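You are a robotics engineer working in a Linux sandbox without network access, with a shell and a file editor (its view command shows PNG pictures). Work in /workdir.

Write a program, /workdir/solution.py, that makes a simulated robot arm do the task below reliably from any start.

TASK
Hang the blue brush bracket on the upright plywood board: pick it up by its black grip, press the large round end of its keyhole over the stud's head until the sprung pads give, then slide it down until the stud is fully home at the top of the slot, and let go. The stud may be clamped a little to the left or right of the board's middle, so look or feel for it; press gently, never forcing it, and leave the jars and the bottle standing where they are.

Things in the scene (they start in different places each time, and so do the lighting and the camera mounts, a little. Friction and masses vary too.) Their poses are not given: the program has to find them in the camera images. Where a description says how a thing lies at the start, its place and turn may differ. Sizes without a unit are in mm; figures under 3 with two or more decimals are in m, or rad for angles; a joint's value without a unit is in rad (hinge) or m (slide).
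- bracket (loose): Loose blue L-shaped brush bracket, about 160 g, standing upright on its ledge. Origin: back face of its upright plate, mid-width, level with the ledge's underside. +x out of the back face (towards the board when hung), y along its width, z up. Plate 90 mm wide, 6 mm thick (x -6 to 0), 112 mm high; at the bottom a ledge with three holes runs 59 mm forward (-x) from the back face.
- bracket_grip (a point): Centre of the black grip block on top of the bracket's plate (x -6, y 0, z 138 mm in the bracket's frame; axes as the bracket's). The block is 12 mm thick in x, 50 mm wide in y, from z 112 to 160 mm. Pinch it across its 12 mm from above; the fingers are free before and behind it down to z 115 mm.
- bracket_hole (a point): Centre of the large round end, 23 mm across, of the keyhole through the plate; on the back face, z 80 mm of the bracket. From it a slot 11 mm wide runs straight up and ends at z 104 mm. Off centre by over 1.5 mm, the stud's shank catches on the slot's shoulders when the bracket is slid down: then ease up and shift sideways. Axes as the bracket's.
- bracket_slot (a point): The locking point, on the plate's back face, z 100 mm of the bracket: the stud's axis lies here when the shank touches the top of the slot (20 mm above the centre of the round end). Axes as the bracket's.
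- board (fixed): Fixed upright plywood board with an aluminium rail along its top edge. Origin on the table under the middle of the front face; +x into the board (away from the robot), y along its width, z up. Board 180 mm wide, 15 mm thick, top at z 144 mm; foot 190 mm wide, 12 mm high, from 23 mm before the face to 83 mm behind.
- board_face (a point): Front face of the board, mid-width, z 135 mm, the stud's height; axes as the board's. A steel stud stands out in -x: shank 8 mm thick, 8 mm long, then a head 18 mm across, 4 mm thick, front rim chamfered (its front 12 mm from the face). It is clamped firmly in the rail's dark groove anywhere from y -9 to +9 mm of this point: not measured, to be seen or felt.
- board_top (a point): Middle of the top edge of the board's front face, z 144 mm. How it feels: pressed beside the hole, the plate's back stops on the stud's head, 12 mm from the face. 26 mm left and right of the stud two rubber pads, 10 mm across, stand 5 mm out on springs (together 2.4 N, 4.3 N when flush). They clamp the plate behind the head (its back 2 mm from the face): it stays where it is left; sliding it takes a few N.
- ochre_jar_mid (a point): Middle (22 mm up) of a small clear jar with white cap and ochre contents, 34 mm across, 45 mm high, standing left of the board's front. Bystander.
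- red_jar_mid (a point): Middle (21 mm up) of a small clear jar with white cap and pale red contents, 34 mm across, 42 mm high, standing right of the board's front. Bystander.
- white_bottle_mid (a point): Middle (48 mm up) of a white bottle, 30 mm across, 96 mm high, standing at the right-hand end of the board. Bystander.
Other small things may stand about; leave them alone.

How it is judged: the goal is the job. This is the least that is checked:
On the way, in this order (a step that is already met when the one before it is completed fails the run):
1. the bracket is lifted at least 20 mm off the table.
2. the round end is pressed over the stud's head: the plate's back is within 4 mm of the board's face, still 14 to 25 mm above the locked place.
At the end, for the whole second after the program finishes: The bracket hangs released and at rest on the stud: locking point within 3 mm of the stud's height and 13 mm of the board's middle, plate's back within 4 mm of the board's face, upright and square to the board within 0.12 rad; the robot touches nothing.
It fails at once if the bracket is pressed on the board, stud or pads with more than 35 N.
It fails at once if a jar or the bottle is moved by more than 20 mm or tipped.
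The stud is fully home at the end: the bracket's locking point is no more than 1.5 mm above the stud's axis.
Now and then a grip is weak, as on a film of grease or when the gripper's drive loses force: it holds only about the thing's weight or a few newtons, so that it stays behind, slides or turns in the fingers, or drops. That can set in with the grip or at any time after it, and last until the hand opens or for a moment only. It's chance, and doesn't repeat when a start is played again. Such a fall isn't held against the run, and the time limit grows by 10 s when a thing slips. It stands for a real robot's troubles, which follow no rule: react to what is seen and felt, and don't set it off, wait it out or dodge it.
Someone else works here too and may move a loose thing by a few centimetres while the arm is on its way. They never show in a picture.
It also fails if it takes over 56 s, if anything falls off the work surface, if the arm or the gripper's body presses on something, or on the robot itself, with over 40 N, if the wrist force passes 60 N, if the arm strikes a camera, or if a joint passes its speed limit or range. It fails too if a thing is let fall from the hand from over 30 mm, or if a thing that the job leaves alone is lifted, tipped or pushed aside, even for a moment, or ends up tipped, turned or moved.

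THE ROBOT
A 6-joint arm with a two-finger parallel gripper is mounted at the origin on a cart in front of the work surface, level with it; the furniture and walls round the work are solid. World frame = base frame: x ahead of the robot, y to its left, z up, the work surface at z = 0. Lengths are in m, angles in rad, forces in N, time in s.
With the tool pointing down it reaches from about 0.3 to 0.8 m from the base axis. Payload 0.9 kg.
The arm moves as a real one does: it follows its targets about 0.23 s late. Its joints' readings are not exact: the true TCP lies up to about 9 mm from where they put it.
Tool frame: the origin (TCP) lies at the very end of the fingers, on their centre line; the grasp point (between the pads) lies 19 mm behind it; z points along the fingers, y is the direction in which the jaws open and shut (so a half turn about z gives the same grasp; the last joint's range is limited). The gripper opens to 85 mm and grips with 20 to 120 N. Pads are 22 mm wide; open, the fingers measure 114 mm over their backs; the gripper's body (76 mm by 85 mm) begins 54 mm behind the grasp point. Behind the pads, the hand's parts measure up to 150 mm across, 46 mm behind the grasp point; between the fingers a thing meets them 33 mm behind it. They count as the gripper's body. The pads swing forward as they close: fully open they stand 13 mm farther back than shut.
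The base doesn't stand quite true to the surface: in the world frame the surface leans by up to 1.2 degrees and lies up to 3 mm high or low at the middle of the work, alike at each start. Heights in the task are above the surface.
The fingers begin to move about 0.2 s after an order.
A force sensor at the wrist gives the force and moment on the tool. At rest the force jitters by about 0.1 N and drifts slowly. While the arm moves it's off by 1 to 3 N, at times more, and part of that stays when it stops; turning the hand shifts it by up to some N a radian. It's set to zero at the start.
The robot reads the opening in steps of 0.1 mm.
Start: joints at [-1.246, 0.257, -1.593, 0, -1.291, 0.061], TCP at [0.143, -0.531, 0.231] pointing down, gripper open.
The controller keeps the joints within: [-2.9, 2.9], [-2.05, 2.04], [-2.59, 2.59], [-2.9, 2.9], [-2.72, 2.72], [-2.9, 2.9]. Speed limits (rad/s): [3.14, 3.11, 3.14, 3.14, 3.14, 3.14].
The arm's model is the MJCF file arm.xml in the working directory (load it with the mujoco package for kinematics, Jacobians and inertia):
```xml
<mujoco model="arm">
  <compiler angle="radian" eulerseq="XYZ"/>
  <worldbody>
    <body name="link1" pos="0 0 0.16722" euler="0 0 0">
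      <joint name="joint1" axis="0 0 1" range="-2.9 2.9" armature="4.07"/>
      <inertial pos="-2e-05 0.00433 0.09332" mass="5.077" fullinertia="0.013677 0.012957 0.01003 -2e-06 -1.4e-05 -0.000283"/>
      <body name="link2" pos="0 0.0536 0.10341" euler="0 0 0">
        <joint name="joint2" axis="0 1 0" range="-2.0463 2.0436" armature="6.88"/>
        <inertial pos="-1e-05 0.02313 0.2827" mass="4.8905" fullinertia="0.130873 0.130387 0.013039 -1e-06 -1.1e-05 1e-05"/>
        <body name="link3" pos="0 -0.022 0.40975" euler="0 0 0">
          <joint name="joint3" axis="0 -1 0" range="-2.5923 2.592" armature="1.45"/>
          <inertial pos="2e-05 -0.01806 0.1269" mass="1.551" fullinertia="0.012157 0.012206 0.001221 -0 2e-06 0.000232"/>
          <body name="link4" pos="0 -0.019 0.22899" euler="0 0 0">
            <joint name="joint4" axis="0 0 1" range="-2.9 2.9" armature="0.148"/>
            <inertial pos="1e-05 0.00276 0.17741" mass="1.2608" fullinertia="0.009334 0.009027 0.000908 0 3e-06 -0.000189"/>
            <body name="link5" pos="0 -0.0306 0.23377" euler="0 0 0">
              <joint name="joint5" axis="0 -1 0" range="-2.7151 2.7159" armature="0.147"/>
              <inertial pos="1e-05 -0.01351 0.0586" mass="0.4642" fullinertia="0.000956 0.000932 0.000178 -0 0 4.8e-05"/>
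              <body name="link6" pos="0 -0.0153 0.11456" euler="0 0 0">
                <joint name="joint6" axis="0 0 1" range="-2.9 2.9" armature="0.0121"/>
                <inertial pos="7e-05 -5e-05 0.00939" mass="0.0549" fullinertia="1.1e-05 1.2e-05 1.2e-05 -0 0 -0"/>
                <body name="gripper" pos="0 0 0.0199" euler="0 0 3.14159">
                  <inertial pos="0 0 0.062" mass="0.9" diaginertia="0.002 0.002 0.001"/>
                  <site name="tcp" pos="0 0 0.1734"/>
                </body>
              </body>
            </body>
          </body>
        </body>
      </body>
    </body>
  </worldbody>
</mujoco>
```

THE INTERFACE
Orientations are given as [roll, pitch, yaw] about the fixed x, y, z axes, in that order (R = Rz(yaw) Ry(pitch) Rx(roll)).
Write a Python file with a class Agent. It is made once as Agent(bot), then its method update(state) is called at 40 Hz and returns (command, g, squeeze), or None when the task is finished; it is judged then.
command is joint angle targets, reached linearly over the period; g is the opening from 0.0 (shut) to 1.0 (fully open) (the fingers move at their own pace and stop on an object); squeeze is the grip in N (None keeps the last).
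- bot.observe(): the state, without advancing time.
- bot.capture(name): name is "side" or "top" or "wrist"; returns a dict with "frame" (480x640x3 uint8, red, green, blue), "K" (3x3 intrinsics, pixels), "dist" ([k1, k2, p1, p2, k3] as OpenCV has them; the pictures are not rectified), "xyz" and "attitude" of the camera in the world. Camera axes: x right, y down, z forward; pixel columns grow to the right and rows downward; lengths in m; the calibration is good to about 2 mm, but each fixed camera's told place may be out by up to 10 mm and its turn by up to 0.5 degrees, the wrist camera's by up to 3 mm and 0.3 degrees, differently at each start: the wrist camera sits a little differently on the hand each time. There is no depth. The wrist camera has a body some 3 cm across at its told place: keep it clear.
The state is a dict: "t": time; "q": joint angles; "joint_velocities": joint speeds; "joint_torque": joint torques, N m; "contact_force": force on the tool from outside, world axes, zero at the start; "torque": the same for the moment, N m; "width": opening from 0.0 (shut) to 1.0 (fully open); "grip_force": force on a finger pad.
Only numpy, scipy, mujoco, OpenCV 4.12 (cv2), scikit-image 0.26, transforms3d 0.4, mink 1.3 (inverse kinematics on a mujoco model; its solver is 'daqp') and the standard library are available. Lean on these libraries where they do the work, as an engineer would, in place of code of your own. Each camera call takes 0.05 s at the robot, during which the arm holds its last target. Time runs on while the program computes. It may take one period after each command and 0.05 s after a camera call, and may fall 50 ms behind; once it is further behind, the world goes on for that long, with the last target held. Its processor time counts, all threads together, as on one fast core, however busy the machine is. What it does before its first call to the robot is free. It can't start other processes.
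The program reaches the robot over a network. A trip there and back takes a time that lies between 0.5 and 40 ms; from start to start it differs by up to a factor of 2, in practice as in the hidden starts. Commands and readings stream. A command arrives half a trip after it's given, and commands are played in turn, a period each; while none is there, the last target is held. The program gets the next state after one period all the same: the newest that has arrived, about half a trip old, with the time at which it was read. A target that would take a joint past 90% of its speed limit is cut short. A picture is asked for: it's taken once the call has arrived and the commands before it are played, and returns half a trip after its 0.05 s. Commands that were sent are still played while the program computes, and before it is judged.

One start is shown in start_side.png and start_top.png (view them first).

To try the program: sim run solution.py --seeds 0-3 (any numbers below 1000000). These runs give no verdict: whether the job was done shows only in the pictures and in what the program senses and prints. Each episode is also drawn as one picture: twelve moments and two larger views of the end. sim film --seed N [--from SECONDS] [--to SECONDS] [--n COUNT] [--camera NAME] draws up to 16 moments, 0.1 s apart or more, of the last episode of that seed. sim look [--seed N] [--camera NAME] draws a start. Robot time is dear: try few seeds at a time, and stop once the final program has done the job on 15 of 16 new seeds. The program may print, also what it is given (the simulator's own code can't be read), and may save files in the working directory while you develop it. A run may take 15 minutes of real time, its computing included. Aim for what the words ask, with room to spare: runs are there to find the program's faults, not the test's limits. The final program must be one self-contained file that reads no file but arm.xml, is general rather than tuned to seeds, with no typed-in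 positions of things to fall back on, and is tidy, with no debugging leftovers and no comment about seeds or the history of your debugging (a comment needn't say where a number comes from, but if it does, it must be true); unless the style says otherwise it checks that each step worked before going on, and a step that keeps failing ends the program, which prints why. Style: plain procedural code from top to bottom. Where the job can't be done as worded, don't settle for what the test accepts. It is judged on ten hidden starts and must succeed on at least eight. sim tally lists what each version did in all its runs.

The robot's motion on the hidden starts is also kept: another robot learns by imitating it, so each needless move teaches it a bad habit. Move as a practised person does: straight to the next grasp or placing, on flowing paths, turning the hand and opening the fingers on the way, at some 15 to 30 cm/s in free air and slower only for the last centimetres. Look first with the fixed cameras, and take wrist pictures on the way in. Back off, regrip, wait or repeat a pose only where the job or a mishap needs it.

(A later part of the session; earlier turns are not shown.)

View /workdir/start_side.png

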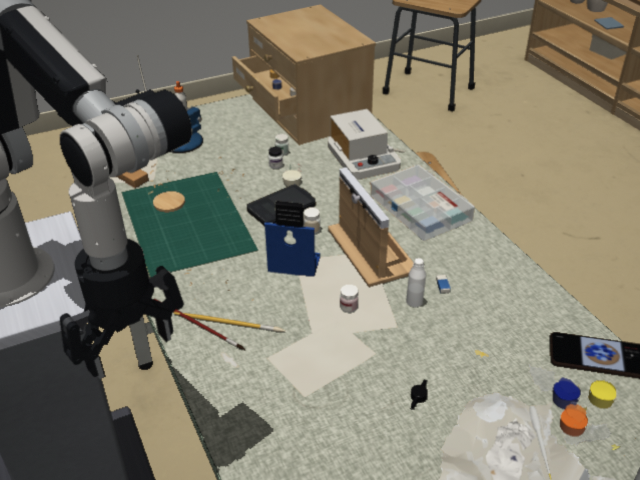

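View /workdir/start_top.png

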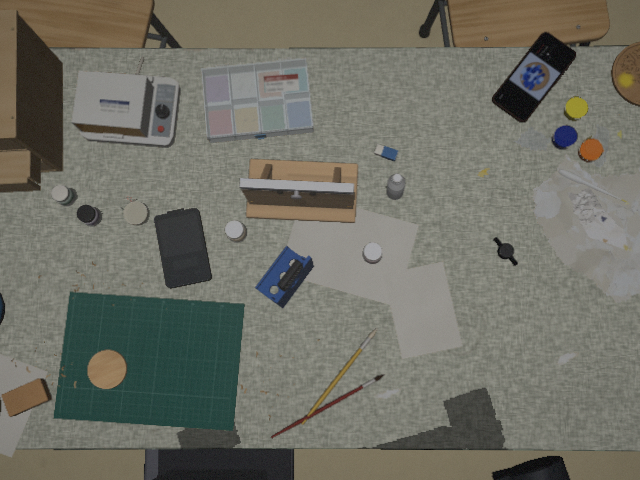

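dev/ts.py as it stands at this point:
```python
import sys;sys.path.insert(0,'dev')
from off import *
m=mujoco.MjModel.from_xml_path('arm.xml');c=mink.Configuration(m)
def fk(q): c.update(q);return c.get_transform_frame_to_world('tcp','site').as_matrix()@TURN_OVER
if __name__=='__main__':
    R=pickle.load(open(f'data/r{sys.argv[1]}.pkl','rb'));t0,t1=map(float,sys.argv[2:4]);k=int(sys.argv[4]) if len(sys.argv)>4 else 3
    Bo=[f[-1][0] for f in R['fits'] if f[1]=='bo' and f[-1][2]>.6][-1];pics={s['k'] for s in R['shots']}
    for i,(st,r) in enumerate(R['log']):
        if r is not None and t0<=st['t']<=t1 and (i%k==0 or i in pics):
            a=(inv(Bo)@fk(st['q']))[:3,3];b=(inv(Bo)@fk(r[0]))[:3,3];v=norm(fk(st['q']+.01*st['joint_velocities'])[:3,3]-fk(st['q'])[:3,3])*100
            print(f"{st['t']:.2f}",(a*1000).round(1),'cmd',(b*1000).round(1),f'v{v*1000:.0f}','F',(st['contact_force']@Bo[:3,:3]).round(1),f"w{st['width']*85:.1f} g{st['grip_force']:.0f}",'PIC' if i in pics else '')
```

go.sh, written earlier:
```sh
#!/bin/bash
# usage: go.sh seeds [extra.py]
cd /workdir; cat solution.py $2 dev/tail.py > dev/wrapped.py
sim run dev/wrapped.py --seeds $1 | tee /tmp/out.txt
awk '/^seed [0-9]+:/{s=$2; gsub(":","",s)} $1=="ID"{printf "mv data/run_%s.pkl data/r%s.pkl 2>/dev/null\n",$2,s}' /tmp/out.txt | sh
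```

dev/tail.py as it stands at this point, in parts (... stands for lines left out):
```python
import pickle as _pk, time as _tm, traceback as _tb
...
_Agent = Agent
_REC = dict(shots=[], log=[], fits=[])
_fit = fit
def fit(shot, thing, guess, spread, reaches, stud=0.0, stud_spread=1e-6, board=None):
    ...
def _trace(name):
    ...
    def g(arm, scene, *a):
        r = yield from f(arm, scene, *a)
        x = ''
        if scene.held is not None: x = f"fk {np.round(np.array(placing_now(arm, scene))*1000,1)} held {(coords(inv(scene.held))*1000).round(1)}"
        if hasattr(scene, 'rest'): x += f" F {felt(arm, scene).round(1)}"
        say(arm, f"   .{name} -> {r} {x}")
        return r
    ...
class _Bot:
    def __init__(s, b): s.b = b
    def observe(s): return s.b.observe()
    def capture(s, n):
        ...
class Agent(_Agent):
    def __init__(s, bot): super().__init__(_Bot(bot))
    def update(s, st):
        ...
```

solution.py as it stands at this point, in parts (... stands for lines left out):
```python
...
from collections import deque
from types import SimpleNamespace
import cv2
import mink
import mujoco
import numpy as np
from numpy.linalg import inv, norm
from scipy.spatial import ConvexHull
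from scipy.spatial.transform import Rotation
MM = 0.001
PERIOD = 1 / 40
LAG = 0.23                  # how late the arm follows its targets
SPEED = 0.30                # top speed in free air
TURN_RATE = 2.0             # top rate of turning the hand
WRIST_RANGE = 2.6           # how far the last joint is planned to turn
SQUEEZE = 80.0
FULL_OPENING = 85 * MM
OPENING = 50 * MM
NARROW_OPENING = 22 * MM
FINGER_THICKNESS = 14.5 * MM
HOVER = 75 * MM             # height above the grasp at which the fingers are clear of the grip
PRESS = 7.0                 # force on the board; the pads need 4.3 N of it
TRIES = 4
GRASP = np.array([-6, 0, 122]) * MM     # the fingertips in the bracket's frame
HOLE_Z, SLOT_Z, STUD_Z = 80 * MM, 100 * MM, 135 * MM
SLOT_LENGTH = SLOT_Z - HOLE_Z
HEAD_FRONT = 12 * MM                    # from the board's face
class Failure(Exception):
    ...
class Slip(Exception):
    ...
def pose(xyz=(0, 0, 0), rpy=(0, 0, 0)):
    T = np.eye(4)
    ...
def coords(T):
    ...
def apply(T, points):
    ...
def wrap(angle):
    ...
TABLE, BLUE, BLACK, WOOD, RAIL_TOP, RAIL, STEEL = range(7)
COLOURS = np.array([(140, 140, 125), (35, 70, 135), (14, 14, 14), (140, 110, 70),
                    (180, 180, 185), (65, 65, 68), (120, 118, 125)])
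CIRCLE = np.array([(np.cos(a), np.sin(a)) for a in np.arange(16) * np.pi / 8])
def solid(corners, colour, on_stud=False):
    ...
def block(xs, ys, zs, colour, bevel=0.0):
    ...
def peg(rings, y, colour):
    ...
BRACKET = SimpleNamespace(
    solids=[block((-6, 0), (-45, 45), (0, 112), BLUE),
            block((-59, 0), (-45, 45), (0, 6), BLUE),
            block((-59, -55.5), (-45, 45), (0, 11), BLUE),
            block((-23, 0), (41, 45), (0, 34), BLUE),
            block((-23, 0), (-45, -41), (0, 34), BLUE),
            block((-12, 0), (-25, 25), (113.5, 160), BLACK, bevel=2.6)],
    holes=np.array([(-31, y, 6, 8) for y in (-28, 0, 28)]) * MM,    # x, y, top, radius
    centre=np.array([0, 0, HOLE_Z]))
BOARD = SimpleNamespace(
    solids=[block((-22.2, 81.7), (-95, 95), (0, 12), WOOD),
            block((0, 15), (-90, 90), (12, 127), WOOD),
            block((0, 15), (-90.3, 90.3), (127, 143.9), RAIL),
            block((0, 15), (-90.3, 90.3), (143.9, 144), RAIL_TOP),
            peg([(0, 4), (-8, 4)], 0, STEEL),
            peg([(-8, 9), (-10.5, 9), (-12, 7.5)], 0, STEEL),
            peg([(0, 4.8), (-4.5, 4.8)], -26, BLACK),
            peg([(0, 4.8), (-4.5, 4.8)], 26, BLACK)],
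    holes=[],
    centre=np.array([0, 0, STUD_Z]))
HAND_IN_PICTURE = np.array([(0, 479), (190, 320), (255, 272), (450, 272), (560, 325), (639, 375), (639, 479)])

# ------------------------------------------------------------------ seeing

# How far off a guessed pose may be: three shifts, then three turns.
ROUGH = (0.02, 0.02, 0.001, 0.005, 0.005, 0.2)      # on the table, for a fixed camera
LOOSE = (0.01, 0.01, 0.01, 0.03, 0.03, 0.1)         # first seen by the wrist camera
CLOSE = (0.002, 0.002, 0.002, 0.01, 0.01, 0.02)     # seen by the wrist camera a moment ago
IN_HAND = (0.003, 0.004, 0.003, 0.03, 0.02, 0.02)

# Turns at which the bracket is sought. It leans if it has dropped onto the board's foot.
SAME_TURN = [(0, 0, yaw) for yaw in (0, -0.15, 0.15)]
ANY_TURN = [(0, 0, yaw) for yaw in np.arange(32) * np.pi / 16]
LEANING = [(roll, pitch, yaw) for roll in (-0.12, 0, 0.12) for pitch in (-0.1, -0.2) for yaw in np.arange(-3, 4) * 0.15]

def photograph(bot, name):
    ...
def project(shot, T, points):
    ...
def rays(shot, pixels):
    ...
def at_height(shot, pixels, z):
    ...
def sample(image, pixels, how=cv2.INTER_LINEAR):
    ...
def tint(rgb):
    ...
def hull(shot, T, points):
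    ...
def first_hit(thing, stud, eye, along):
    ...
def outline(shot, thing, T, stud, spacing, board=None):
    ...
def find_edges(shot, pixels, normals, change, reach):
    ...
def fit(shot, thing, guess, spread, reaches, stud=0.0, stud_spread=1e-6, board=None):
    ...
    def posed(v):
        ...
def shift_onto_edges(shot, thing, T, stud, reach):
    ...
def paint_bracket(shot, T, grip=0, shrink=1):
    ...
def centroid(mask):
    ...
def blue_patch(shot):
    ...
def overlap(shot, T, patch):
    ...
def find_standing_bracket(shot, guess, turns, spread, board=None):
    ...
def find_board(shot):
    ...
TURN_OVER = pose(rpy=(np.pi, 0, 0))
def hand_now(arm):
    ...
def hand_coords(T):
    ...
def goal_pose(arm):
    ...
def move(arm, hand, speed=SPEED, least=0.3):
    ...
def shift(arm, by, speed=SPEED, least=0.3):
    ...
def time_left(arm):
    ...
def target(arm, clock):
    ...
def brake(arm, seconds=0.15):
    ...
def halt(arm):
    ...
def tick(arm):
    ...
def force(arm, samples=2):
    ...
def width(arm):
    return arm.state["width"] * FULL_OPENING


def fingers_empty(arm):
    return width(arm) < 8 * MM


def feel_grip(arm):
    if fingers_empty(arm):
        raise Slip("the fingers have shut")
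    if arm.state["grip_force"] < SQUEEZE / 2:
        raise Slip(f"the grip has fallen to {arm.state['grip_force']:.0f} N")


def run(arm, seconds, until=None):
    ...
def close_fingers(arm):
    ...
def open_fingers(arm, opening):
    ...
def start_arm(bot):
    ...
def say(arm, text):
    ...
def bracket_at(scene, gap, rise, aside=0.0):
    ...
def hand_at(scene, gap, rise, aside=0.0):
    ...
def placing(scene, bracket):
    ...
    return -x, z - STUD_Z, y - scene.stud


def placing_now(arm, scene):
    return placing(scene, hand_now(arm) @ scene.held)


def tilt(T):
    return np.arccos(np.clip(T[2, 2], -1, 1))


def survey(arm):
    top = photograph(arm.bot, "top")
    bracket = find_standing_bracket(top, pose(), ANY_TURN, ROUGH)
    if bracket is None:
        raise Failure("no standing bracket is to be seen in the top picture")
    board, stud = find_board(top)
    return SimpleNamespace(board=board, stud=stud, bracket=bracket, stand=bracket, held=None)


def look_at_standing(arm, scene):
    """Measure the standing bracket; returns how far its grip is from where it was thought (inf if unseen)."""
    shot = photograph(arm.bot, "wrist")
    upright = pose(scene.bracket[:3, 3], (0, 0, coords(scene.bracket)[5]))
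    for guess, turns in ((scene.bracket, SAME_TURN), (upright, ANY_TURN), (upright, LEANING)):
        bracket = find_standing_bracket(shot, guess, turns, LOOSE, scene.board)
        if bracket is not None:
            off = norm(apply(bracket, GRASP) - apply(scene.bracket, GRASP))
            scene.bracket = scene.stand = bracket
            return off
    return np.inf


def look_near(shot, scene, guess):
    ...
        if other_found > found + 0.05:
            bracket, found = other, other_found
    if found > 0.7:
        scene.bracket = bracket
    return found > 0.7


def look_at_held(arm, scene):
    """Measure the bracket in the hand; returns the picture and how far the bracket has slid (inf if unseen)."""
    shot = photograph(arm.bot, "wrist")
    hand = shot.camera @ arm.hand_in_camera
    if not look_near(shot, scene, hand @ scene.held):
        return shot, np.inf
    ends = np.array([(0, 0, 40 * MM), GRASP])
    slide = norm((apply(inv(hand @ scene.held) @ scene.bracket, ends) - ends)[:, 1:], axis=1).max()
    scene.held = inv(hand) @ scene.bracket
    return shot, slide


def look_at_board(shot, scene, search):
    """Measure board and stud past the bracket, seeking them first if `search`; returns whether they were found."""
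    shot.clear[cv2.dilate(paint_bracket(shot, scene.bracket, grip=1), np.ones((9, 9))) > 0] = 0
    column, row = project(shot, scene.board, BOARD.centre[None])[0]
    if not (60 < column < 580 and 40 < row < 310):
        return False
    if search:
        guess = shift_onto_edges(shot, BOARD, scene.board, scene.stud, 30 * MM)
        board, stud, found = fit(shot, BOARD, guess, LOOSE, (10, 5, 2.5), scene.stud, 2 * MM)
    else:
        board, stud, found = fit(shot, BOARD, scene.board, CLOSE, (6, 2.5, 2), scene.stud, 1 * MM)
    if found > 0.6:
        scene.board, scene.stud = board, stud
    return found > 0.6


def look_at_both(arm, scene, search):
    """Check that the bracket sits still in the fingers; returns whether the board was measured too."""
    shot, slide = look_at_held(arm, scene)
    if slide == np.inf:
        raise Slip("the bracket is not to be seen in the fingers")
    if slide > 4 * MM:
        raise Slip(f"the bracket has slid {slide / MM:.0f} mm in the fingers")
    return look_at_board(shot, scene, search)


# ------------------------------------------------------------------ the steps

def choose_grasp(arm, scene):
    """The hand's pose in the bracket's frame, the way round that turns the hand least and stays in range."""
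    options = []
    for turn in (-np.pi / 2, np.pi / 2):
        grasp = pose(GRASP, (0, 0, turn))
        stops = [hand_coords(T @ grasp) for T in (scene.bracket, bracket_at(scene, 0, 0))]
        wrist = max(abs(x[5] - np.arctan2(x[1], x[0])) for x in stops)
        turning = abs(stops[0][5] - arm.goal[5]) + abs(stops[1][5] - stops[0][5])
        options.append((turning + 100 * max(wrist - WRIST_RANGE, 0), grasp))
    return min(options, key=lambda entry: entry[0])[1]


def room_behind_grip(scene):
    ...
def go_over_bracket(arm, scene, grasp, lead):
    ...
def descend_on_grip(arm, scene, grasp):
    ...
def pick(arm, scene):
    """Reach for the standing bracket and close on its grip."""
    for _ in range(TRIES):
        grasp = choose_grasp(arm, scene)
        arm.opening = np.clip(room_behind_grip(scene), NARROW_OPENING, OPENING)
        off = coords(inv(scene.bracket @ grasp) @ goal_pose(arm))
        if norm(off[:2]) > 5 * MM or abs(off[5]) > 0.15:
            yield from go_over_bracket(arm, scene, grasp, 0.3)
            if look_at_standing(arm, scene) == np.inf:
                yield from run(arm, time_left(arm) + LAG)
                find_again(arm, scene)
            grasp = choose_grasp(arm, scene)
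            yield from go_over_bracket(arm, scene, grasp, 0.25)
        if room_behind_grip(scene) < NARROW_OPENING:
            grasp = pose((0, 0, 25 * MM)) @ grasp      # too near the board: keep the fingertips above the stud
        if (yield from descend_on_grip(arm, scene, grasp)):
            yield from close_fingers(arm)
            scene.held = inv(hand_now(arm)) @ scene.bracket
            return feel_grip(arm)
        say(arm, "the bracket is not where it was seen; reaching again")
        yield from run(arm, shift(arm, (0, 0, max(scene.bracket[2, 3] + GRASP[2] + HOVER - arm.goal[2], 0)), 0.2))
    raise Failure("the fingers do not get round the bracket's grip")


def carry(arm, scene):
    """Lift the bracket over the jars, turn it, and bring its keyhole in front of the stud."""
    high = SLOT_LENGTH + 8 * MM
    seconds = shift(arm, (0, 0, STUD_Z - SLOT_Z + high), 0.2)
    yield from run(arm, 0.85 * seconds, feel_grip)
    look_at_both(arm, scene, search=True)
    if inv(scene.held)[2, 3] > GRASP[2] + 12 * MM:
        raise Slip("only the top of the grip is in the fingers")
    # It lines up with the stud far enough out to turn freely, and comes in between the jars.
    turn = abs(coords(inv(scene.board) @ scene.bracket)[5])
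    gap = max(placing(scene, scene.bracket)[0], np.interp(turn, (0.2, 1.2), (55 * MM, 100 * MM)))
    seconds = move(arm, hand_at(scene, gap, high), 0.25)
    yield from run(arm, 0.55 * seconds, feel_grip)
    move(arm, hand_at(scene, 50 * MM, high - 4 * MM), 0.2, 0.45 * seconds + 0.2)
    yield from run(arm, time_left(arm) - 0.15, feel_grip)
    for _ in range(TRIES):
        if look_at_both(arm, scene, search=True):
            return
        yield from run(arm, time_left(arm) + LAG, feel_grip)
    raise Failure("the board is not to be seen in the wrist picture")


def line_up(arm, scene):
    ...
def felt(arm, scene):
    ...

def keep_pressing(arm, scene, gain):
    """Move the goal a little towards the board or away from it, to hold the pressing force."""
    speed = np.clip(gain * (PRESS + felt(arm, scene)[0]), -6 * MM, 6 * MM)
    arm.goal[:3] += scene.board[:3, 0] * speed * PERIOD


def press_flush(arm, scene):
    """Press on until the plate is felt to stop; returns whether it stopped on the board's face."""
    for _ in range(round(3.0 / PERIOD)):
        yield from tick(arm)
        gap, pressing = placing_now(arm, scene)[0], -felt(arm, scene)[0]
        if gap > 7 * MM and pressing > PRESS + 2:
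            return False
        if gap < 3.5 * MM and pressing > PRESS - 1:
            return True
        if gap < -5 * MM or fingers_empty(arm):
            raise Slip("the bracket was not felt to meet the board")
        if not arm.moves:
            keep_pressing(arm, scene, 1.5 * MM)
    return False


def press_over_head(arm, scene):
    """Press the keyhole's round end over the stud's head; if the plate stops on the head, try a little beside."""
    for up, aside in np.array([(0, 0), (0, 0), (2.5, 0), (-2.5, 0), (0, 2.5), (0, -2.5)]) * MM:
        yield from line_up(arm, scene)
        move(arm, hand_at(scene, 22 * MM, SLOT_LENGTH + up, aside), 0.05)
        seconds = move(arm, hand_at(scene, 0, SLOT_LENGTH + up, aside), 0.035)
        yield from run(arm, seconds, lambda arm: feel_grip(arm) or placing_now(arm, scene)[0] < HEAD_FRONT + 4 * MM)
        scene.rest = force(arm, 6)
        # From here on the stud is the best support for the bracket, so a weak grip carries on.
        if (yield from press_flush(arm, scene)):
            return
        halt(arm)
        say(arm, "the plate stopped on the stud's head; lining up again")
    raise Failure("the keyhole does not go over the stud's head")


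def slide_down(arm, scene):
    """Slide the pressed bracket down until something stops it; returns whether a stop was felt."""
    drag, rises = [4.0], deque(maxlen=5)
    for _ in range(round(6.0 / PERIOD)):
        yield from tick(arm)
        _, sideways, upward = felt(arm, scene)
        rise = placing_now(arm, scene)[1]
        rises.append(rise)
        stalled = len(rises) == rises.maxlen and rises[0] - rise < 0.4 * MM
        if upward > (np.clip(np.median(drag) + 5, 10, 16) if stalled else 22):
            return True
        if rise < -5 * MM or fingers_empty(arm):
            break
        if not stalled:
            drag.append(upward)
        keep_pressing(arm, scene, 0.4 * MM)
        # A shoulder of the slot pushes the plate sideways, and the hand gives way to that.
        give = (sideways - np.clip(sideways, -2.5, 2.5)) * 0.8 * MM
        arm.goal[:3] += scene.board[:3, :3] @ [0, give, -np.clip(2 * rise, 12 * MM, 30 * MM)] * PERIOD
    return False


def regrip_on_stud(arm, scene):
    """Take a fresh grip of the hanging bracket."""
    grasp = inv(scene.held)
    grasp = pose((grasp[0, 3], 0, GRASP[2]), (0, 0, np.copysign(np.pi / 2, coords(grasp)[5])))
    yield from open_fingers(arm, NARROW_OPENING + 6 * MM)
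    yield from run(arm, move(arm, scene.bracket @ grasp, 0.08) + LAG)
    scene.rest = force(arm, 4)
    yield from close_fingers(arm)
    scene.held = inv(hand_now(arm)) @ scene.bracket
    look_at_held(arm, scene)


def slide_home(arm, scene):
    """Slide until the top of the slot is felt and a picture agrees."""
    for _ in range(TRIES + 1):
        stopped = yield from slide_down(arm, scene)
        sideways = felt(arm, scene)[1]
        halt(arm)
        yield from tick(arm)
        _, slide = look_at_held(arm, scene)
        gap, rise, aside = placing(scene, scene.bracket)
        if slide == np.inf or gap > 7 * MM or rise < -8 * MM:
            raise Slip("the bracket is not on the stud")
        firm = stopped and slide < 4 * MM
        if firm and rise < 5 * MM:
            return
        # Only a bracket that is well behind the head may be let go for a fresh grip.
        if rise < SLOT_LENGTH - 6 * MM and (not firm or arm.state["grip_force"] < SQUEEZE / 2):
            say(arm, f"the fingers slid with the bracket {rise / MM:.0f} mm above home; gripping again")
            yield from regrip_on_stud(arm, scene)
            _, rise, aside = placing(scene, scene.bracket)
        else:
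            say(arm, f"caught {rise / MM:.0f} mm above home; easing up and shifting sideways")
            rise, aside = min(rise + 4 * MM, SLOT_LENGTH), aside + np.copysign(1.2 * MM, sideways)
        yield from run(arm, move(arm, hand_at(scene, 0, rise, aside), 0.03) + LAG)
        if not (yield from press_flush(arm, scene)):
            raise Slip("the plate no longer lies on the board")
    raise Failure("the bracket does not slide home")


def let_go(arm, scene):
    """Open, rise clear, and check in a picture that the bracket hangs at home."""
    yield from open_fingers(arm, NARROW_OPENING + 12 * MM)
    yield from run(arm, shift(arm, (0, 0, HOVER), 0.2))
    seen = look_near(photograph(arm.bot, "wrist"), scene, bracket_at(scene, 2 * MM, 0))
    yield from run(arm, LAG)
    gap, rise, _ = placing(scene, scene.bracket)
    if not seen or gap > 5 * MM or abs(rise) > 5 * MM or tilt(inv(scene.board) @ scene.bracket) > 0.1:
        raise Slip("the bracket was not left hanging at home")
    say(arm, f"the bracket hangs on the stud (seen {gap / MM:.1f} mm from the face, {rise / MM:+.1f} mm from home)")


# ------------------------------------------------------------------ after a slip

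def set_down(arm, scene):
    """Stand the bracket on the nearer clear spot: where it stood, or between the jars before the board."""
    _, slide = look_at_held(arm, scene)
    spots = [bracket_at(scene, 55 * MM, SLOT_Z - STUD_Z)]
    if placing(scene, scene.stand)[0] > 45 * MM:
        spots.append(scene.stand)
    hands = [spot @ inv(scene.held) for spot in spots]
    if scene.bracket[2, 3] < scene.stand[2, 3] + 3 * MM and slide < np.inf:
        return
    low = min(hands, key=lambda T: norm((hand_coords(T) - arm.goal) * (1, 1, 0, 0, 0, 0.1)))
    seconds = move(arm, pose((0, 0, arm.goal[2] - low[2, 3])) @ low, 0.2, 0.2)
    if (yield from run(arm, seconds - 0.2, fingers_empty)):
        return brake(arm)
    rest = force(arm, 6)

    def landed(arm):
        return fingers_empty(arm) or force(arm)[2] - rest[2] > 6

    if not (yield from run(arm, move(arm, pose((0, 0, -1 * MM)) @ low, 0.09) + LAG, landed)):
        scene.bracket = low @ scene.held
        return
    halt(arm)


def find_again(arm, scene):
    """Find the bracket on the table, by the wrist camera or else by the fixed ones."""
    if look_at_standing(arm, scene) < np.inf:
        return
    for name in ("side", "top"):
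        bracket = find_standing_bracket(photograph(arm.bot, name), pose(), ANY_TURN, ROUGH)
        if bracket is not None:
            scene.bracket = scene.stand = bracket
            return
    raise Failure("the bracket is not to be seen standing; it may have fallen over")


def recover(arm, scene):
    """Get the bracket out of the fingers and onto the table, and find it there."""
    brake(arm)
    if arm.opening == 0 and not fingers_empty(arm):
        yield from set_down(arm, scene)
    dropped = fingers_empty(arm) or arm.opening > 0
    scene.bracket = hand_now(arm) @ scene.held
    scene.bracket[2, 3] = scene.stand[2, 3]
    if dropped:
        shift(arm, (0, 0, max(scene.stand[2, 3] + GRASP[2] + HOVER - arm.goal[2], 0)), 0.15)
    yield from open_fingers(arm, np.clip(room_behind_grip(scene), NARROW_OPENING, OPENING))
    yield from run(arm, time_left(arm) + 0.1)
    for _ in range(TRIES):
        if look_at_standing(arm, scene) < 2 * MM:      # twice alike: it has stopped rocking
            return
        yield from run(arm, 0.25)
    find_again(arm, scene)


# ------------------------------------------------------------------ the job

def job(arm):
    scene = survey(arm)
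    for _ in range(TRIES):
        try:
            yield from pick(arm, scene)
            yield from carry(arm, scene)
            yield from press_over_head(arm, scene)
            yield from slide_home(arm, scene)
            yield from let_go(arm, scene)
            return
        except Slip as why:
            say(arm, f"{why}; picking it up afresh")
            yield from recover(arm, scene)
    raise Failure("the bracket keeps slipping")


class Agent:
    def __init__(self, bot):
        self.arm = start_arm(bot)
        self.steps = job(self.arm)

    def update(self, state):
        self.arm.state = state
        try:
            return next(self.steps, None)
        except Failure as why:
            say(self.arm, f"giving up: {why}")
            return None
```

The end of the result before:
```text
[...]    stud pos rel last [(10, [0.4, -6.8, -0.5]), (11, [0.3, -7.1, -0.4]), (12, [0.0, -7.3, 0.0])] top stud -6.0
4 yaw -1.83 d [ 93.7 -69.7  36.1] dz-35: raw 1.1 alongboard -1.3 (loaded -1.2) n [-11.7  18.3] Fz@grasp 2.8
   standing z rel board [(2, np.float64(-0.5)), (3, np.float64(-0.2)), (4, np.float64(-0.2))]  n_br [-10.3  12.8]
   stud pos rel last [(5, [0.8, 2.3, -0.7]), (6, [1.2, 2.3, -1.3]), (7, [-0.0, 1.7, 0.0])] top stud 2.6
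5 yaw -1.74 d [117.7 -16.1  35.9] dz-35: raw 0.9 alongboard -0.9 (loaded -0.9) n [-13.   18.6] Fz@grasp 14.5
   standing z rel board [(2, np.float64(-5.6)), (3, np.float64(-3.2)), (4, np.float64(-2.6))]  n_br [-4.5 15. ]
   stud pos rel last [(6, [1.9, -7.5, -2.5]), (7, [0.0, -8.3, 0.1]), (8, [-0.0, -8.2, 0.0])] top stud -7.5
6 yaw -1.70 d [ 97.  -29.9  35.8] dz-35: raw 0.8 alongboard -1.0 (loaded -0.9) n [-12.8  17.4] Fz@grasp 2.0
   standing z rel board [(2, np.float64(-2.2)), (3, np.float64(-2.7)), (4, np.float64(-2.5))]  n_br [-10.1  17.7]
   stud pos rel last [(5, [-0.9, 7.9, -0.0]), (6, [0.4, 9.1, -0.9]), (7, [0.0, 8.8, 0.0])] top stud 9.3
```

```bash
cd /workdir; cat > dev/ih.py <<'E'
import sys;sys.path.insert(0,'dev')
from ts import *
for s in '1 2 3 4 5 6'.split():
    R=pickle.load(open(f'data/r{s}.pkl','rb'))
    F=[f for f in R['fits'] if f[1]=='br' and tuple(f[3])==(0.003, 0.004, 0.003, 0.03, 0.02, 0.02)][:-1]
    if s=='3': F=F[2:]
    sh0=shot_of(R['shots'][F[0][0]]);H0=sh0.view@F[0][2]
    for sp in [(0.003, 0.004, 0.003, 0.03, 0.02, 0.02),(.003,.0001,.003,.01,.02,.02),(.003,.00003,.003,.003,.02,.02),(.003,.00003,.003,.001,.02,.02)]:
        H=H0;o=[]
        for f in F:
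            sh=shot_of(R['shots'][f[0]]);T,_,q=fit(sh,BRACKET,sh.camera@H,sp,(8,4,2.5,2),board=f[-2]);H=sh.view@T
            c=coords(pose((0,0,-.08))@inv(H0)@H@pose((0,0,.08)))*1000;o.append('y%4.1f z%4.1f r%3.0f q%.2f'%(c[1],c[2],c[3],q))
        print(s,' | '.join(o))
E
python dev/ih.py
```

```text
1 y 0.4 z-0.1 r -1 q0.95 | y 0.2 z-0.4 r  0 q0.92 | y 0.3 z-1.0 r -1 q0.97 | y 0.4 z-0.6 r -1 q0.93
1 y 0.0 z-0.4 r  3 q0.91 | y 0.0 z-0.6 r  2 q0.91 | y 0.1 z-1.3 r  1 q0.96 | y 0.1 z-1.0 r  2 q0.92
1 y 0.0 z-0.6 r  2 q0.92 | y 0.0 z-0.6 r  2 q0.91 | y 0.0 z-1.2 r  2 q0.96 | y 0.0 z-1.0 r  3 q0.90
1 y 0.0 z-0.9 r  0 q0.95 | y 0.0 z-0.8 r  1 q0.92 | y 0.0 z-1.4 r  1 q0.96 | y 0.0 z-1.3 r  1 q0.91
2 y 0.1 z 1.3 r  2 q0.95 | y 0.1 z 1.4 r  2 q0.95 | y 0.2 z 0.8 r  1 q0.94 | y-0.1 z 2.1 r  3 q0.95 | y-0.3 z 2.8 r  4 q0.98
2 y 0.0 z 1.4 r  2 q0.95 | y 0.0 z 1.6 r  3 q0.94 | y 0.1 z 1.2 r  3 q0.94 | y 0.0 z 1.8 r  2 q0.95 | y-0.0 z 1.9 r  2 q0.99
2 y 0.0 z 1.4 r  2 q0.95 | y 0.0 z 1.6 r  3 q0.94 | y 0.0 z 1.3 r  3 q0.94 | y 0.0 z 1.9 r  3 q0.95 | y 0.0 z 1.9 r  2 q0.99
2 y 0.0 z 1.5 r  1 q0.95 | y 0.0 z 1.7 r  1 q0.94 | y 0.0 z 1.3 r  2 q0.95 | y 0.0 z 1.9 r  2 q0.94 | y 0.0 z 1.9 r  2 q0.98
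3 y-0.1 z 0.4 r  0 q0.93 | y-0.0 z 0.1 r  0 q0.93 | y-0.1 z-0.0 r -1 q0.92 | y-0.9 z 2.8 r  1 q0.96
3 y-0.0 z 0.2 r -0 q0.93 | y-0.0 z 0.1 r -0 q0.93 | y-0.0 z-0.2 r -2 q0.92 | y-0.1 z 0.0 r -4 q0.94
3 y-0.0 z 0.2 r -0 q0.93 | y-0.0 z 0.1 r -0 q0.93 | y-0.0 z-0.3 r -1 q0.92 | y-0.0 z-0.3 r -3 q0.92
3 y-0.0 z 0.2 r -0 q0.93 | y-0.0 z 0.1 r -0 q0.93 | y-0.0 z-0.3 r -0 q0.92 | y-0.0 z-0.1 r -1 q0.92
4 y-0.1 z 0.1 r  1 q0.91 | y-0.1 z-0.2 r -0 q0.88 | y 0.1 z-0.9 r  1 q0.90 | y-0.0 z-0.6 r -0 q0.91
4 y-0.0 z-0.1 r  0 q0.90 | y-0.0 z-0.4 r -0 q0.88 | y-0.0 z-0.6 r  2 q0.90 | y-0.0 z-0.6 r -0 q0.91
4 y-0.0 z-0.2 r  0 q0.90 | y-0.0 z-0.5 r -0 q0.87 | y-0.0 z-0.6 r  1 q0.90 | y-0.0 z-0.6 r  0 q0.91
4 y-0.0 z-0.2 r  0 q0.90 | y-0.0 z-0.5 r -0 q0.87 | y-0.0 z-0.6 r  0 q0.90 | y-0.0 z-0.6 r  0 q0.90
5 y-0.1 z 0.8 r  1 q0.89 | y-0.1 z 0.8 r  1 q0.89 | y 0.0 z 0.3 r  0 q0.89 | y-0.1 z 0.6 r  1 q0.90 | y-0.2 z 1.5 r  2 q0.99
5 y-0.0 z 0.7 r  1 q0.88 | y-0.0 z 0.7 r  0 q0.89 | y-0.0 z 0.4 r  0 q0.89 | y-0.0 z 0.5 r  0 q0.90 | y-0.0 z 1.0 r  1 q0.99
5 y-0.0 z 0.7 r  0 q0.88 | y-0.0 z 0.6 r  0 q0.89 | y-0.0 z 0.4 r  0 q0.89 | y-0.0 z 0.4 r  0 q0.90 | y-0.0 z 0.8 r  1 q0.99
5 y 0.0 z 0.7 r  0 q0.88 | y-0.0 z 0.6 r  0 q0.89 | y-0.0 z 0.4 r  0 q0.89 | y-0.0 z 0.4 r  0 q0.90 | y-0.0 z 0.8 r  0 q0.99
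6 y-0.1 z 0.4 r -1 q0.92 | y-0.1 z-0.0 r -3 q0.93 | y-0.0 z-0.2 r -3 q0.92 | y-0.5 z 1.4 r  0 q0.96
6 y-0.0 z 0.1 r -2 q0.92 | y-0.0 z-0.1 r -3 q0.93 | y-0.0 z-0.2 r -3 q0.93 | y-0.1 z 0.1 r -2 q0.97
6 y-0.0 z 0.0 r -2 q0.92 | y-0.0 z-0.2 r -3 q0.93 | y-0.0 z-0.2 r -3 q0.93 | y-0.0 z-0.1 r -3 q0.97
6 y-0.0 z 0.0 r -0 q0.92 | y-0.0 z-0.1 r -1 q0.93 | y-0.0 z-0.2 r -1 q0.93 | y-0.0 z-0.1 r -2 q0.97
```

```bash
cd /workdir; python - <<'E'
s=open('solution.py').read()
s=s.replace("IN_HAND = (0.003, 0.004, 0.003, 0.03, 0.02, 0.02)","IN_HAND = (0.003, 0.00015, 0.003, 0.02, 0.02, 0.02)     # between the pads, where it tends to slide down")
a=s.index("def feel_grip");b=s.index("def run(")
s=s[:a]+'''def grip_weak(arm):
    return arm.state["grip_force"] < SQUEEZE / 2


'''+s[b:]
a=s.index("def survey");b=s.index("def look_at_standing")
s=s[:a]+'''def slid_by(before, after):
    """How far the bracket has moved in the plane of its plate from one pose to another."""
    ends = np.array([(0, 0, 40 * MM), GRASP])
    return norm((apply(inv(before) @ after, ends) - ends)[:, 1:], axis=1).max()


def raised_in_view(shot, thing, T, dz):
    """T moved along the line of sight to the thing's centre, so that it is dz higher and looks the same."""
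    sight = apply(T, thing.centre) - shot.eye
    return pose(sight * dz / (sight @ T[:3, 2])) @ T


def survey(arm):
    top = photograph(arm.bot, "top")
    bracket = find_standing_bracket(top, pose(), ANY_TURN, ROUGH)
    if bracket is None:
        raise Failure("no standing bracket is to be seen in the top picture")
    board, stud = find_board(top)
    return SimpleNamespace(board=board, stud=stud, board_measured=False,
                           bracket=bracket, stand=bracket, held=None, rest=None)


'''+s[b:]
a=s.index("def look_at_held");b=s.index("# ------------------------------------------------------------------ the steps")
s=s[:a]+'''def look_at_held(arm, scene):
    """Measure the bracket in the hand; returns the picture and how far the bracket has slid (inf if unseen)."""
    shot = photograph(arm.bot, "wrist")
    hand = shot.camera @ arm.hand_in_camera
    expected = hand @ scene.held
    if not look_near(shot, scene, expected):
        return shot, np.inf
    slide = slid_by(expected, scene.bracket)
    if slide < 2.5 * MM:        # no more than the camera's doubt about depth
        scene.bracket = raised_in_view(shot, BRACKET, scene.bracket, expected[2, 3] - scene.bracket[2, 3])
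    scene.held = inv(hand) @ scene.bracket
    return shot, slide


def check_held(arm, scene):
    """Take a wrist picture, in which the bracket must sit still and straight in the fingers."""
    shot, slide = look_at_held(arm, scene)
    if slide == np.inf:
        raise Slip("the bracket is not to be seen in the fingers")
    if slide > 4 * MM:
        raise Slip(f"the bracket has slid {slide / MM:.0f} mm in the fingers")
    if abs(inv(scene.held)[2, 3] - GRASP[2]) > 7 * MM or tilt(scene.held) > 0.08:
        raise Slip("the bracket sits badly in the fingers")
    return shot


def look_at_board(shot, scene, search):
    """Measure board and stud past the bracket, seeking them first if `search`; returns whether they were found."""
    shot.clear[cv2.dilate(paint_bracket(shot, scene.bracket, grip=1), np.ones((9, 9))) > 0] = 0
    column, row = project(shot, scene.board, BOARD.centre[None])[0]
    if not (60 < column < 580 and 40 < row < 310):
        return False
    if search:
        guess = shift_onto_edges(shot, BOARD, scene.board, scene.stud, 30 * MM)
        board, stud, found = fit(shot, BOARD, guess, LOOSE, (10, 5, 2.5), scene.stud, 2 * MM)
    else:
        board, stud, found = fit(shot, BOARD, scene.board, CLOSE, (6, 2.5, 2), scene.stud, 1 * MM)
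    if found < 0.6:
        return False
    # The table that the bracket stood on gives the board's height better than the picture does.
    table = (inv(board) @ scene.stand)[2, 3]
    if abs(table) < 7 * MM:
        board = raised_in_view(shot, BOARD, board, table)
    scene.board, scene.stud, scene.board_measured = board, stud, True
    return True


'''+s[b:]
s=s.replace('''            scene.held = inv(hand_now(arm)) @ scene.bracket
            return feel_grip(arm)
''','''            scene.held = inv(hand_now(arm)) @ scene.bracket
            if fingers_empty(arm) or grip_weak(arm):
                raise Slip("the fingers have no firm grip")
            return
''')
a=s.index("def carry(");b=s.index("def felt(")
s=s[:a]+'''def carry_on(arm, scene, seconds, to_gap=-np.inf):
    """Let the moves run on, for a while or to a gap, as long as the grip holds."""
    for _ in range(round(seconds / PERIOD)):
        yield from tick(arm)
        if grip_weak(arm) and not fingers_empty(arm):
            check_held(arm, scene)
            yield from tick(arm)
        if grip_weak(arm) or fingers_empty(arm):
            raise Slip("the fingers have shut" if fingers_empty(arm) else "the grip has gone weak")
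        if placing_now(arm, scene)[0] < to_gap:
            return


def carry(arm, scene):
    """Lift the bracket over the jars, turn it, and bring its keyhole in front of the stud."""
    high = SLOT_LENGTH + 8 * MM
    seconds = shift(arm, (0, 0, STUD_Z - SLOT_Z + high), 0.2)
    yield from carry_on(arm, scene, 0.85 * seconds)
    look_at_board(check_held(arm, scene), scene, search=True)
    # It lines up with the stud far enough out to turn freely, and comes in between the jars.
    turn = abs(coords(inv(scene.board) @ scene.bracket)[5])
    gap = max(placing(scene, scene.bracket)[0], np.interp(turn, (0.2, 1.2), (55 * MM, 100 * MM)))
    level = pose((0, 0, arm.goal[2] - hand_at(scene, gap, high)[2, 3]))
    seconds = move(arm, level @ hand_at(scene, gap, high), 0.25)
    yield from carry_on(arm, scene, 0.55 * seconds)
    move(arm, level @ hand_at(scene, 50 * MM, high - 4 * MM), 0.2, 0.45 * seconds + 0.2)
    yield from carry_on(arm, scene, time_left(arm) - 0.15)
    for _ in range(TRIES):
        if look_at_board(check_held(arm, scene), scene, search=True):
            return
        yield from carry_on(arm, scene, time_left(arm) + LAG)
    raise Failure("the board is not to be seen in the wrist picture")


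def line_up(arm, scene):
    """Come close before the stud, until a picture asks for no more than a small correction."""
    for _ in range(TRIES):
        move(arm, hand_at(scene, 22 * MM, SLOT_LENGTH), 0.08)
        yield from carry_on(arm, scene, time_left(arm) - 0.05)
        seen = look_at_board(check_held(arm, scene), scene, search=False)
        _, rise, aside = placing(scene, goal_pose(arm) @ scene.held)
        if seen and np.hypot(rise - SLOT_LENGTH, aside) < 4 * MM:
            return
    raise Failure("the pictures do not agree on where the stud is")


'''+s[b:]
a=s.index("def press_flush");b=s.index("def slide_down")
s=s[:a]+'''def press_flush(arm, scene):
    """Press on until the plate stops; returns whether it lies on the board's face, by feel or else by sight."""
    for _ in range(round(3.0 / PERIOD)):
        yield from tick(arm)
        gap, pressing = placing_now(arm, scene)[0], -felt(arm, scene)[0]
        if gap < 3.5 * MM and pressing > PRESS - 1:
            return True
        if (gap > 7 * MM and pressing > PRESS + 3) or gap < -5 * MM or fingers_empty(arm):
            break
        if not arm.moves:
            keep_pressing(arm, scene, 1.5 * MM)
    halt(arm)
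    return look_at_held(arm, scene)[1] < np.inf and on_stud(scene, 3.5 * MM)


def press_over_head(arm, scene):
    """Press the keyhole's round end over the stud's head; if the plate stops on the head, try a little beside."""
    for up, aside in np.array([(0, 0), (0, 0), (2.5, 0), (-2.5, 0), (0, 2.5), (0, -2.5)]) * MM:
        yield from line_up(arm, scene)
        move(arm, hand_at(scene, 22 * MM, SLOT_LENGTH + up, aside), 0.05)
        seconds = move(arm, hand_at(scene, 0, SLOT_LENGTH + up, aside), 0.035)
        yield from carry_on(arm, scene, seconds, to_gap=HEAD_FRONT + 4 * MM)
        scene.rest = force(arm, 6)
        # From here on the stud is the best support for the bracket, so even a weak grip goes on.
        if (yield from press_flush(arm, scene)):
            return
        say(arm, "the plate did not reach the board; lining up again")
    raise Failure("the keyhole does not go over the stud's head")


'''+s[b:]
s=s.replace('''def tilt(T):''','''def on_stud(scene, most_gap=7 * MM):
    gap, rise, aside = placing(scene, scene.bracket)
    return gap < most_gap and -8 * MM < rise < SLOT_LENGTH + 8 * MM and abs(aside) < 8 * MM


def tilt(T):''')
a=s.index("def regrip_on_stud");b=s.index("class Agent")
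s=s[:a]+'''def regrip_on_stud(arm, scene):
    """Take a fresh grip of the hanging bracket and press it upright against the board."""
    grasp = inv(scene.held)
    grasp = pose((grasp[0, 3], 0, GRASP[2]), (0, 0, np.copysign(np.pi / 2, coords(grasp)[5])))
    yield from open_fingers(arm, NARROW_OPENING + 8 * MM)
    look_near(photograph(arm.bot, "wrist"), scene, scene.bracket)
    yield from run(arm, move(arm, scene.bracket @ grasp, 0.08) + 2 * LAG)
    scene.rest = force(arm, 4)
    yield from close_fingers(arm)
    scene.held = inv(hand_now(arm)) @ scene.bracket
    _, rise, aside = placing(scene, scene.bracket)
    yield from run(arm, move(arm, hand_at(scene, 0, rise, aside), 0.03))


def slide_home(arm, scene):
    """Slide until the top of the slot is felt and a picture agrees."""
    for _ in range(TRIES + 1):
        stopped = yield from slide_down(arm, scene)
        sideways = felt(arm, scene)[1]
        halt(arm)
        yield from tick(arm)
        _, slide = look_at_held(arm, scene)
        if slide == np.inf or not on_stud(scene):
            raise Slip("the bracket is not to be seen on the stud")
        _, rise, aside = placing(scene, scene.bracket)
        firm = stopped and slide < 4 * MM
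        if firm and rise < 5 * MM:
            return
        # Only a bracket that is well behind the head may be let go for a fresh grip.
        if rise < SLOT_LENGTH - 6 * MM and (grip_weak(arm) or not firm):
            say(arm, f"the fingers slid with the bracket {rise / MM:.0f} mm above home; gripping again")
            yield from regrip_on_stud(arm, scene)
        else:
            say(arm, f"caught {rise / MM:.0f} mm above home; easing up and shifting sideways")
            eased = hand_at(scene, 0, min(rise + 4 * MM, SLOT_LENGTH), aside + np.copysign(1.2 * MM, sideways))
            yield from run(arm, move(arm, eased, 0.03) + LAG)
        if not (yield from press_flush(arm, scene)):
            raise Slip("the plate no longer lies on the board")
    raise Failure("the bracket does not slide home")


def let_go(arm, scene):
    """Open and rise clear; returns whether a picture shows the bracket hanging straight and at home."""
    yield from open_fingers(arm, NARROW_OPENING + 12 * MM)
    yield from run(arm, shift(arm, (0, 0, HOVER), 0.2))
    seen = look_near(photograph(arm.bot, "wrist"), scene, bracket_at(scene, 2 * MM, 0))
    yield from run(arm, LAG)
    if not seen or not on_stud(scene):
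        raise Slip("the bracket is not to be seen hanging")
    return placing(scene, scene.bracket)[1] < 5 * MM and tilt(inv(scene.board) @ scene.bracket) < 0.1


def hang(arm, scene):
    yield from press_over_head(arm, scene)
    for _ in range(2):
        yield from slide_home(arm, scene)
        if (yield from let_go(arm, scene)):
            return
        say(arm, "the bracket hangs, but not straight and at home; gripping again")
        yield from regrip_on_stud(arm, scene)
    yield from let_go(arm, scene)
    raise Failure("the bracket does not stay at home")


# ------------------------------------------------------------------ after a slip

def set_down(arm, scene):
    """Stand the bracket on the nearer clear spot: where it stood, or between the jars before the board."""
    shot, slide = look_at_held(arm, scene)
    if slide == np.inf:
        scene.bracket = hand_now(arm) @ scene.held
    look_at_board(shot, scene, search=not scene.board_measured)
    if scene.bracket[2, 3] < scene.stand[2, 3] + 3 * MM and slide < np.inf:
        return halt(arm)
    if placing(scene, scene.bracket)[0] < HEAD_FRONT + 2 * MM:
        rest = force(arm)
        seconds = shift(arm, -20 * MM * scene.board[:3, 0], 0.03)
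        if (yield from run(arm, seconds, lambda arm: (force(arm) - rest) @ scene.board[:3, 0] > 18)):
            halt(arm)
            yield from open_fingers(arm, NARROW_OPENING + 12 * MM)
            yield from run(arm, shift(arm, (0, 0, HOVER), 0.2) + LAG)
            raise Failure("the bracket is on the stud, but cannot be seen well enough to check it")
    spots = [bracket_at(scene, 55 * MM, SLOT_Z - STUD_Z, -scene.stud)] if scene.board_measured else []
    if not spots or placing(scene, scene.stand)[0] > 45 * MM:
        spots.append(scene.stand)
    low = min((spot @ inv(scene.held) for spot in spots),
              key=lambda T: norm((hand_coords(T) - arm.goal) * (1, 1, 0, 0, 0, 0.1)))
    seconds = move(arm, pose((0, 0, arm.goal[2] - low[2, 3])) @ low, 0.2, 0.2)
    if (yield from run(arm, seconds - 0.15, fingers_empty)):
        return brake(arm)
    rest = force(arm, 6)
    for height, speed, lead in ((4 * MM, 0.07, 0.1), (-8 * MM, 0.015, -LAG)):
        seconds = move(arm, pose((0, 0, height)) @ low, speed)
        if (yield from run(arm, seconds - lead, lambda arm: fingers_empty(arm) or force(arm)[2] - rest[2] > 5)):
            break
    halt(arm)


def find_again(arm, scene):
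    """Find the bracket on the table, by the wrist camera or else by the fixed ones."""
    if look_at_standing(arm, scene) < np.inf:
        return
    for name in ("side", "top"):
        bracket = find_standing_bracket(photograph(arm.bot, name), pose(), ANY_TURN, ROUGH)
        if bracket is not None:
            scene.bracket = scene.stand = bracket
            return
    raise Failure("the bracket is not to be seen standing; it may have fallen over")


def recover(arm, scene):
    """Get the bracket out of the fingers and onto the table, and find it there."""
    brake(arm)
    if arm.opening == 0 and not fingers_empty(arm):
        yield from set_down(arm, scene)
    table = scene.stand[2, 3]
    scene.bracket = hand_now(arm) @ scene.held
    scene.bracket[2, 3] = table
    if fingers_empty(arm) or arm.opening > 0:
        shift(arm, (0, 0, max(table + GRASP[2] + HOVER - arm.goal[2], 0)), 0.15)
    yield from open_fingers(arm, np.clip(room_behind_grip(scene), NARROW_OPENING, OPENING))
    yield from run(arm, time_left(arm) + 0.1)
    for _ in range(TRIES):
        if look_at_standing(arm, scene) < 2 * MM:      # where it was last seen, so not rocking
            break
        yield from run(arm, 0.25)
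    else:
        find_again(arm, scene)
    if scene.bracket[2, 3] > table + 22 * MM:
        raise Failure("the bracket is neither on the table nor seen at home on the stud")


# ------------------------------------------------------------------ the job

def job(arm):
    scene = survey(arm)
    for _ in range(TRIES):
        try:
            yield from pick(arm, scene)
            yield from carry(arm, scene)
            yield from hang(arm, scene)
        except Slip as why:
            say(arm, f"{why}; picking it up afresh")
            yield from recover(arm, scene)
        else:
            gap, rise, _ = placing(scene, scene.bracket)
            return say(arm, f"the bracket hangs, seen {gap / MM:.1f} mm from the face and {rise / MM:+.1f} mm from home")
    raise Failure("the bracket keeps slipping")


'''+s[b:]
open('solution.py','w').write(s)
t=open('dev/tail.py').read().replace("if hasattr(scene, 'rest')","if scene.rest is not None")
open('dev/tail.py','w').write(t)
E
cat > dev/inject.py <<'E'

# ---- development only: imitate a loosening grip by parting the fingers a little
_Agent0 = Agent
class Agent(_Agent0):
    def __init__(s, bot):
        super().__init__(bot); s.t0 = None; s.phase = 0
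        s.mode = MODES[int(_REC['shots'][1]['frame'].sum()) % len(MODES)]; print('MODE', s.mode)
    def update(s, st):
        kind, when = s.mode
        if s.t0 is None and st['grip_force'] > 60: s.t0 = st['t']
        sc = s.steps.gi_frame.f_locals.get('scene') if s.steps.gi_frame else None
        if s.phase == 0 and s.t0 is not None and sc.held is not None:
            gap, rise, _ = placing_now(s.arm, sc)
            if when(st['t'] - s.t0, gap / MM, rise / MM): s.phase = 1; s.t1 = st['t']; print('INJECT', st['t'], gap, rise)
        st = dict(st)
        if s.phase == 1 and s.arm.opening > 0: s.phase = 2
        if s.phase == 1 and kind == 'weak': st['grip_force'] = 15.
        if s.phase == 1 and kind in ('loose', 'stay'): st['grip_force'] = 80.
        if s.phase == 1 and kind == 'drop' and st['t'] > s.t1 + .25: s.phase = 2
        if s.phase == 1 and kind == 'stay' and placing_now(s.arm, sc)[1] > 0: s.phase = 2
        r = super().update(st)
        if r is not None and s.phase == 1 and kind != 'weak' and r[1] == 0: r = (r[0], 13.2 / 85, r[2])
        return r
E
inj(){ (echo "MODES=[$2]"; cat dev/inject.py) > /tmp/inj.py; dev/go.sh $1 /tmp/inj.py; }
dev/go.sh 7-10; inj 5 "('drop',lambda t,g,r:t>1.0)"; inj 6 "('loose',lambda t,g,r:r<19 and g<3)"
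```

```text
seed 7: ran (10.79 s)
  peaks (forces smoothed over 0.04 s; joint_speed as a share of its limit): {'wrist_N': 21.23, 'joint_speed': 0.5}
  printed:
      3.1 s     .pick -> None fk [107.3 -31.1 -99.9] held [   -5.7     0.1   122.6     0.5     0.3 -1572.2]
      4.8 s     .carry -> None fk [59.  25.9 -7.7] held [   -7.7    -0.    122.5     9.3     0.5 -1570.3]
      6.9 s     .press_flush -> True fk [ 1.  19.8 -0. ] held [   -7.7     0.1   122.5     9.1     0.5 -1569.9] F [-6.2  0.4  3.2]
      8.2 s     .slide_down -> True fk [ 0.9  0.  -0.3] held [   -7.7     0.1   122.5     9.1     0.5 -1569.9] F [-13.    1.   14.5]
      9.5 s  the bracket hangs, seen 3.5 mm from the face and -0.9 mm from home
    ID 84844 found 1br0.99 1bo0.95 2br0.97 3br1.00 4br0.99 5br0.93 6br0.91 7br0.94 7bo0.95 8br0.93 8bo0.95 9br0.94 10br0.92
seed 8: ran (13.38 s)
  peaks (forces smoothed over 0.04 s; joint_speed as a share of its limit): {'wrist_N': 20.65, 'joint_speed': 0.61}; upsets: ['bracket was moved 16 mm at 2.1 s']
  printed:
      2.6 s  the bracket is not where it was seen; reaching again
      4.8 s     .pick -> None fk [134.7 -31.5  46.7] held [  -6.4    0.1  122.8    0.8   -0.8 1571.6]
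      7.5 s     .carry -> None fk [70.3 26.4  6.7] held [  -3.9    0.2  122.8    2.1    0.8 1573.2]
      9.4 s     .press_flush -> True fk [ 0.6 19.8  0.2] held [  -4.     0.1  122.8    0.9    0.4 1573.9] F [-6.2 -0.8  2.1]
     10.8 s     .slide_down -> True fk [ 0.7 -1.1  0.5] held [  -4.     0.1  122.8    0.9    0.4 1573.9] F [-12.9   0.8  13.6]
     12.1 s  the bracket hangs, seen 2.7 mm from the face and -1.8 mm from home
    ID 24812 found 1br0.98 1bo0.95 2br0.96 3br0.99 4br1.00 5br0.99 6br1.00 7br1.00 8br0.98 8bo0.89 9br0.97 9bo0.88 10br0.97 10bo0.99 11br0.97 12br0.96
seed 9: ran (17.92 s)
  peaks (forces smoothed over 0.04 s; joint_speed as a share of its limit): {'wrist_N': 21.25, 'joint_speed': 0.49}; upsets: ['bracket was moved 22 mm at 2.9 s']
  printed:
      3.4 s  the bracket is not where it was seen; reaching again
      5.5 s     .pick -> None fk [187.3 -30.9 135.4] held [   -6.5     0.    122.6     0.1    -0.9 -1571.2]
      7.7 s  the bracket is not to be seen in the fingers; picking it up afresh
      9.8 s     .set_down -> None fk [ 54.8 -36.7  -4.2] held [   -5.9     0.1   122.6     3.6    -2.8 -1570.7]
     10.2 s     .recover -> None fk [ 54.6 -37.   -4.3] held [   -5.9     0.1   122.6     3.6    -2.8 -1570.7]
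     11.2 s     .pick -> None fk [ 54.9 -37.9  -4. ] held [   -5.5     0.6   122.2     0.3    -0.9 -1569. ]
     12.0 s     .carry -> None fk [55.2 25.5 -6.1] held [   -5.7     0.6   122.2     2.6     2.7 -1570.5]
     14.0 s     .press_flush -> True fk [ 0.8 19.9  0.1] held [   -5.8     0.6   122.2     3.7     3.3 -1569.3] F [-6.1  1.3  2.9]
     15.3 s     .slide_down -> True fk [ 0.8 -0.3 -0.5] held [   -5.8     0.6   122.2     3.7     3.3 -1569.3] F [-12.9   1.7  15. ]
     16.6 s  the bracket hangs, seen 3.4 mm from the face and -0.9 mm from home
    ID 20327 found 1br0.96 1bo0.95 2br0.75 2br0.75 3br0.83 4br0.87 5br0.88 6br0.85 7br0.87 8br0.80 8br0.82 9br0.67 9br0.68 10br0.71 10br0.72 10bo0.81 11br0.81 12br0.80 13br0.83 14br0.72 14br0.73 14bo0.86 15br0.77 15br0.75 15bo0.85 16br0.85 16br0.84 16bo0.84 17br0.83 17br0.82 18br0.73 18br0.77
seed 10: ran (11.42 s)
  peaks (forces smoothed over 0.04 s; joint_speed as a share of its limit): {'wrist_N': 18.74, 'joint_speed': 0.62}
  printed:
      3.3 s     .pick -> None fk [178.8 -32.3  62.6] held [  -5.7    0.4  122.8   -0.9   -1.1 1570.8]
      5.4 s     .carry -> None fk [96.5 27.2  4.6] held [  -2.7   -0.3  122.8   -0.8   -4.9 1571.6]
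      7.5 s     .press_flush -> True fk [ 0.4 19.8 -0.1] held [  -2.9   -0.4  122.8   -1.4   -6.2 1570.4] F [-6.1 -0.   2.3]
      8.8 s     .slide_down -> True fk [ 0.4 -0.4 -0. ] held [  -2.9   -0.4  122.8   -1.4   -6.2 1570.4] F [-12.5   0.3  12.6]
     10.1 s  the bracket hangs, seen 2.5 mm from the face and -0.8 mm from home
    ID 88515 found 1br0.95 1bo0.97 2br0.99 3br1.00 4br1.00 5br0.99 6br0.96 6bo0.96 7br0.98 7bo0.88 8br0.99 9br0.98
seed 7 drawn, picture: /workdir/pics/film_32_7.png
seed 8 drawn, picture: /workdir/pics/film_32_8.png
seed 9 drawn, picture: /workdir/pics/film_32_9.png
seed 10 drawn, picture: /workdir/pics/film_32_10.png
4 run
seed 5: stopped at 0.06 s: the program stopped with an error, or used up its computing time (0.06 s)
  peaks (forces smoothed over 0.04 s; joint_speed as a share of its limit): {'wrist_N': 0.01, 'joint_speed': 0.0}
  printed:
    Traceback (most recent call last):
      File "/workdir/dev/wrapped.py", line 1032, in __init__
        def __init__(s, bot): super().__init__(_Bot(bot))
                              ~~~~~~~~~~~~~~~~^^^^^^^^^^^
      File "/workdir/dev/wrapped.py", line 986, in __init__
        s.mode = MODES[int(_REC['shots'][1]['frame'].sum()) % len(MODES)]; print('MODE', s.mode)
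                           ~~~~~~~~~~~~~^^^
    IndexError: list index out of range
1 run
seed 6: stopped at 0.07 s: the program stopped with an error, or used up its computing time (0.07 s)
  peaks (forces smoothed over 0.04 s; joint_speed as a share of its limit): {'wrist_N': 0.01, 'joint_speed': 0.0}
  printed:
    Traceback (most recent call last):
      File "/workdir/dev/wrapped.py", line 1032, in __init__
        def __init__(s, bot): super().__init__(_Bot(bot))
                              ~~~~~~~~~~~~~~~~^^^^^^^^^^^
      File "/workdir/dev/wrapped.py", line 986, in __init__
        s.mode = MODES[int(_REC['shots'][1]['frame'].sum()) % len(MODES)]; print('MODE', s.mode)
                           ~~~~~~~~~~~~~^^^
    IndexError: list index out of range
1 run
```

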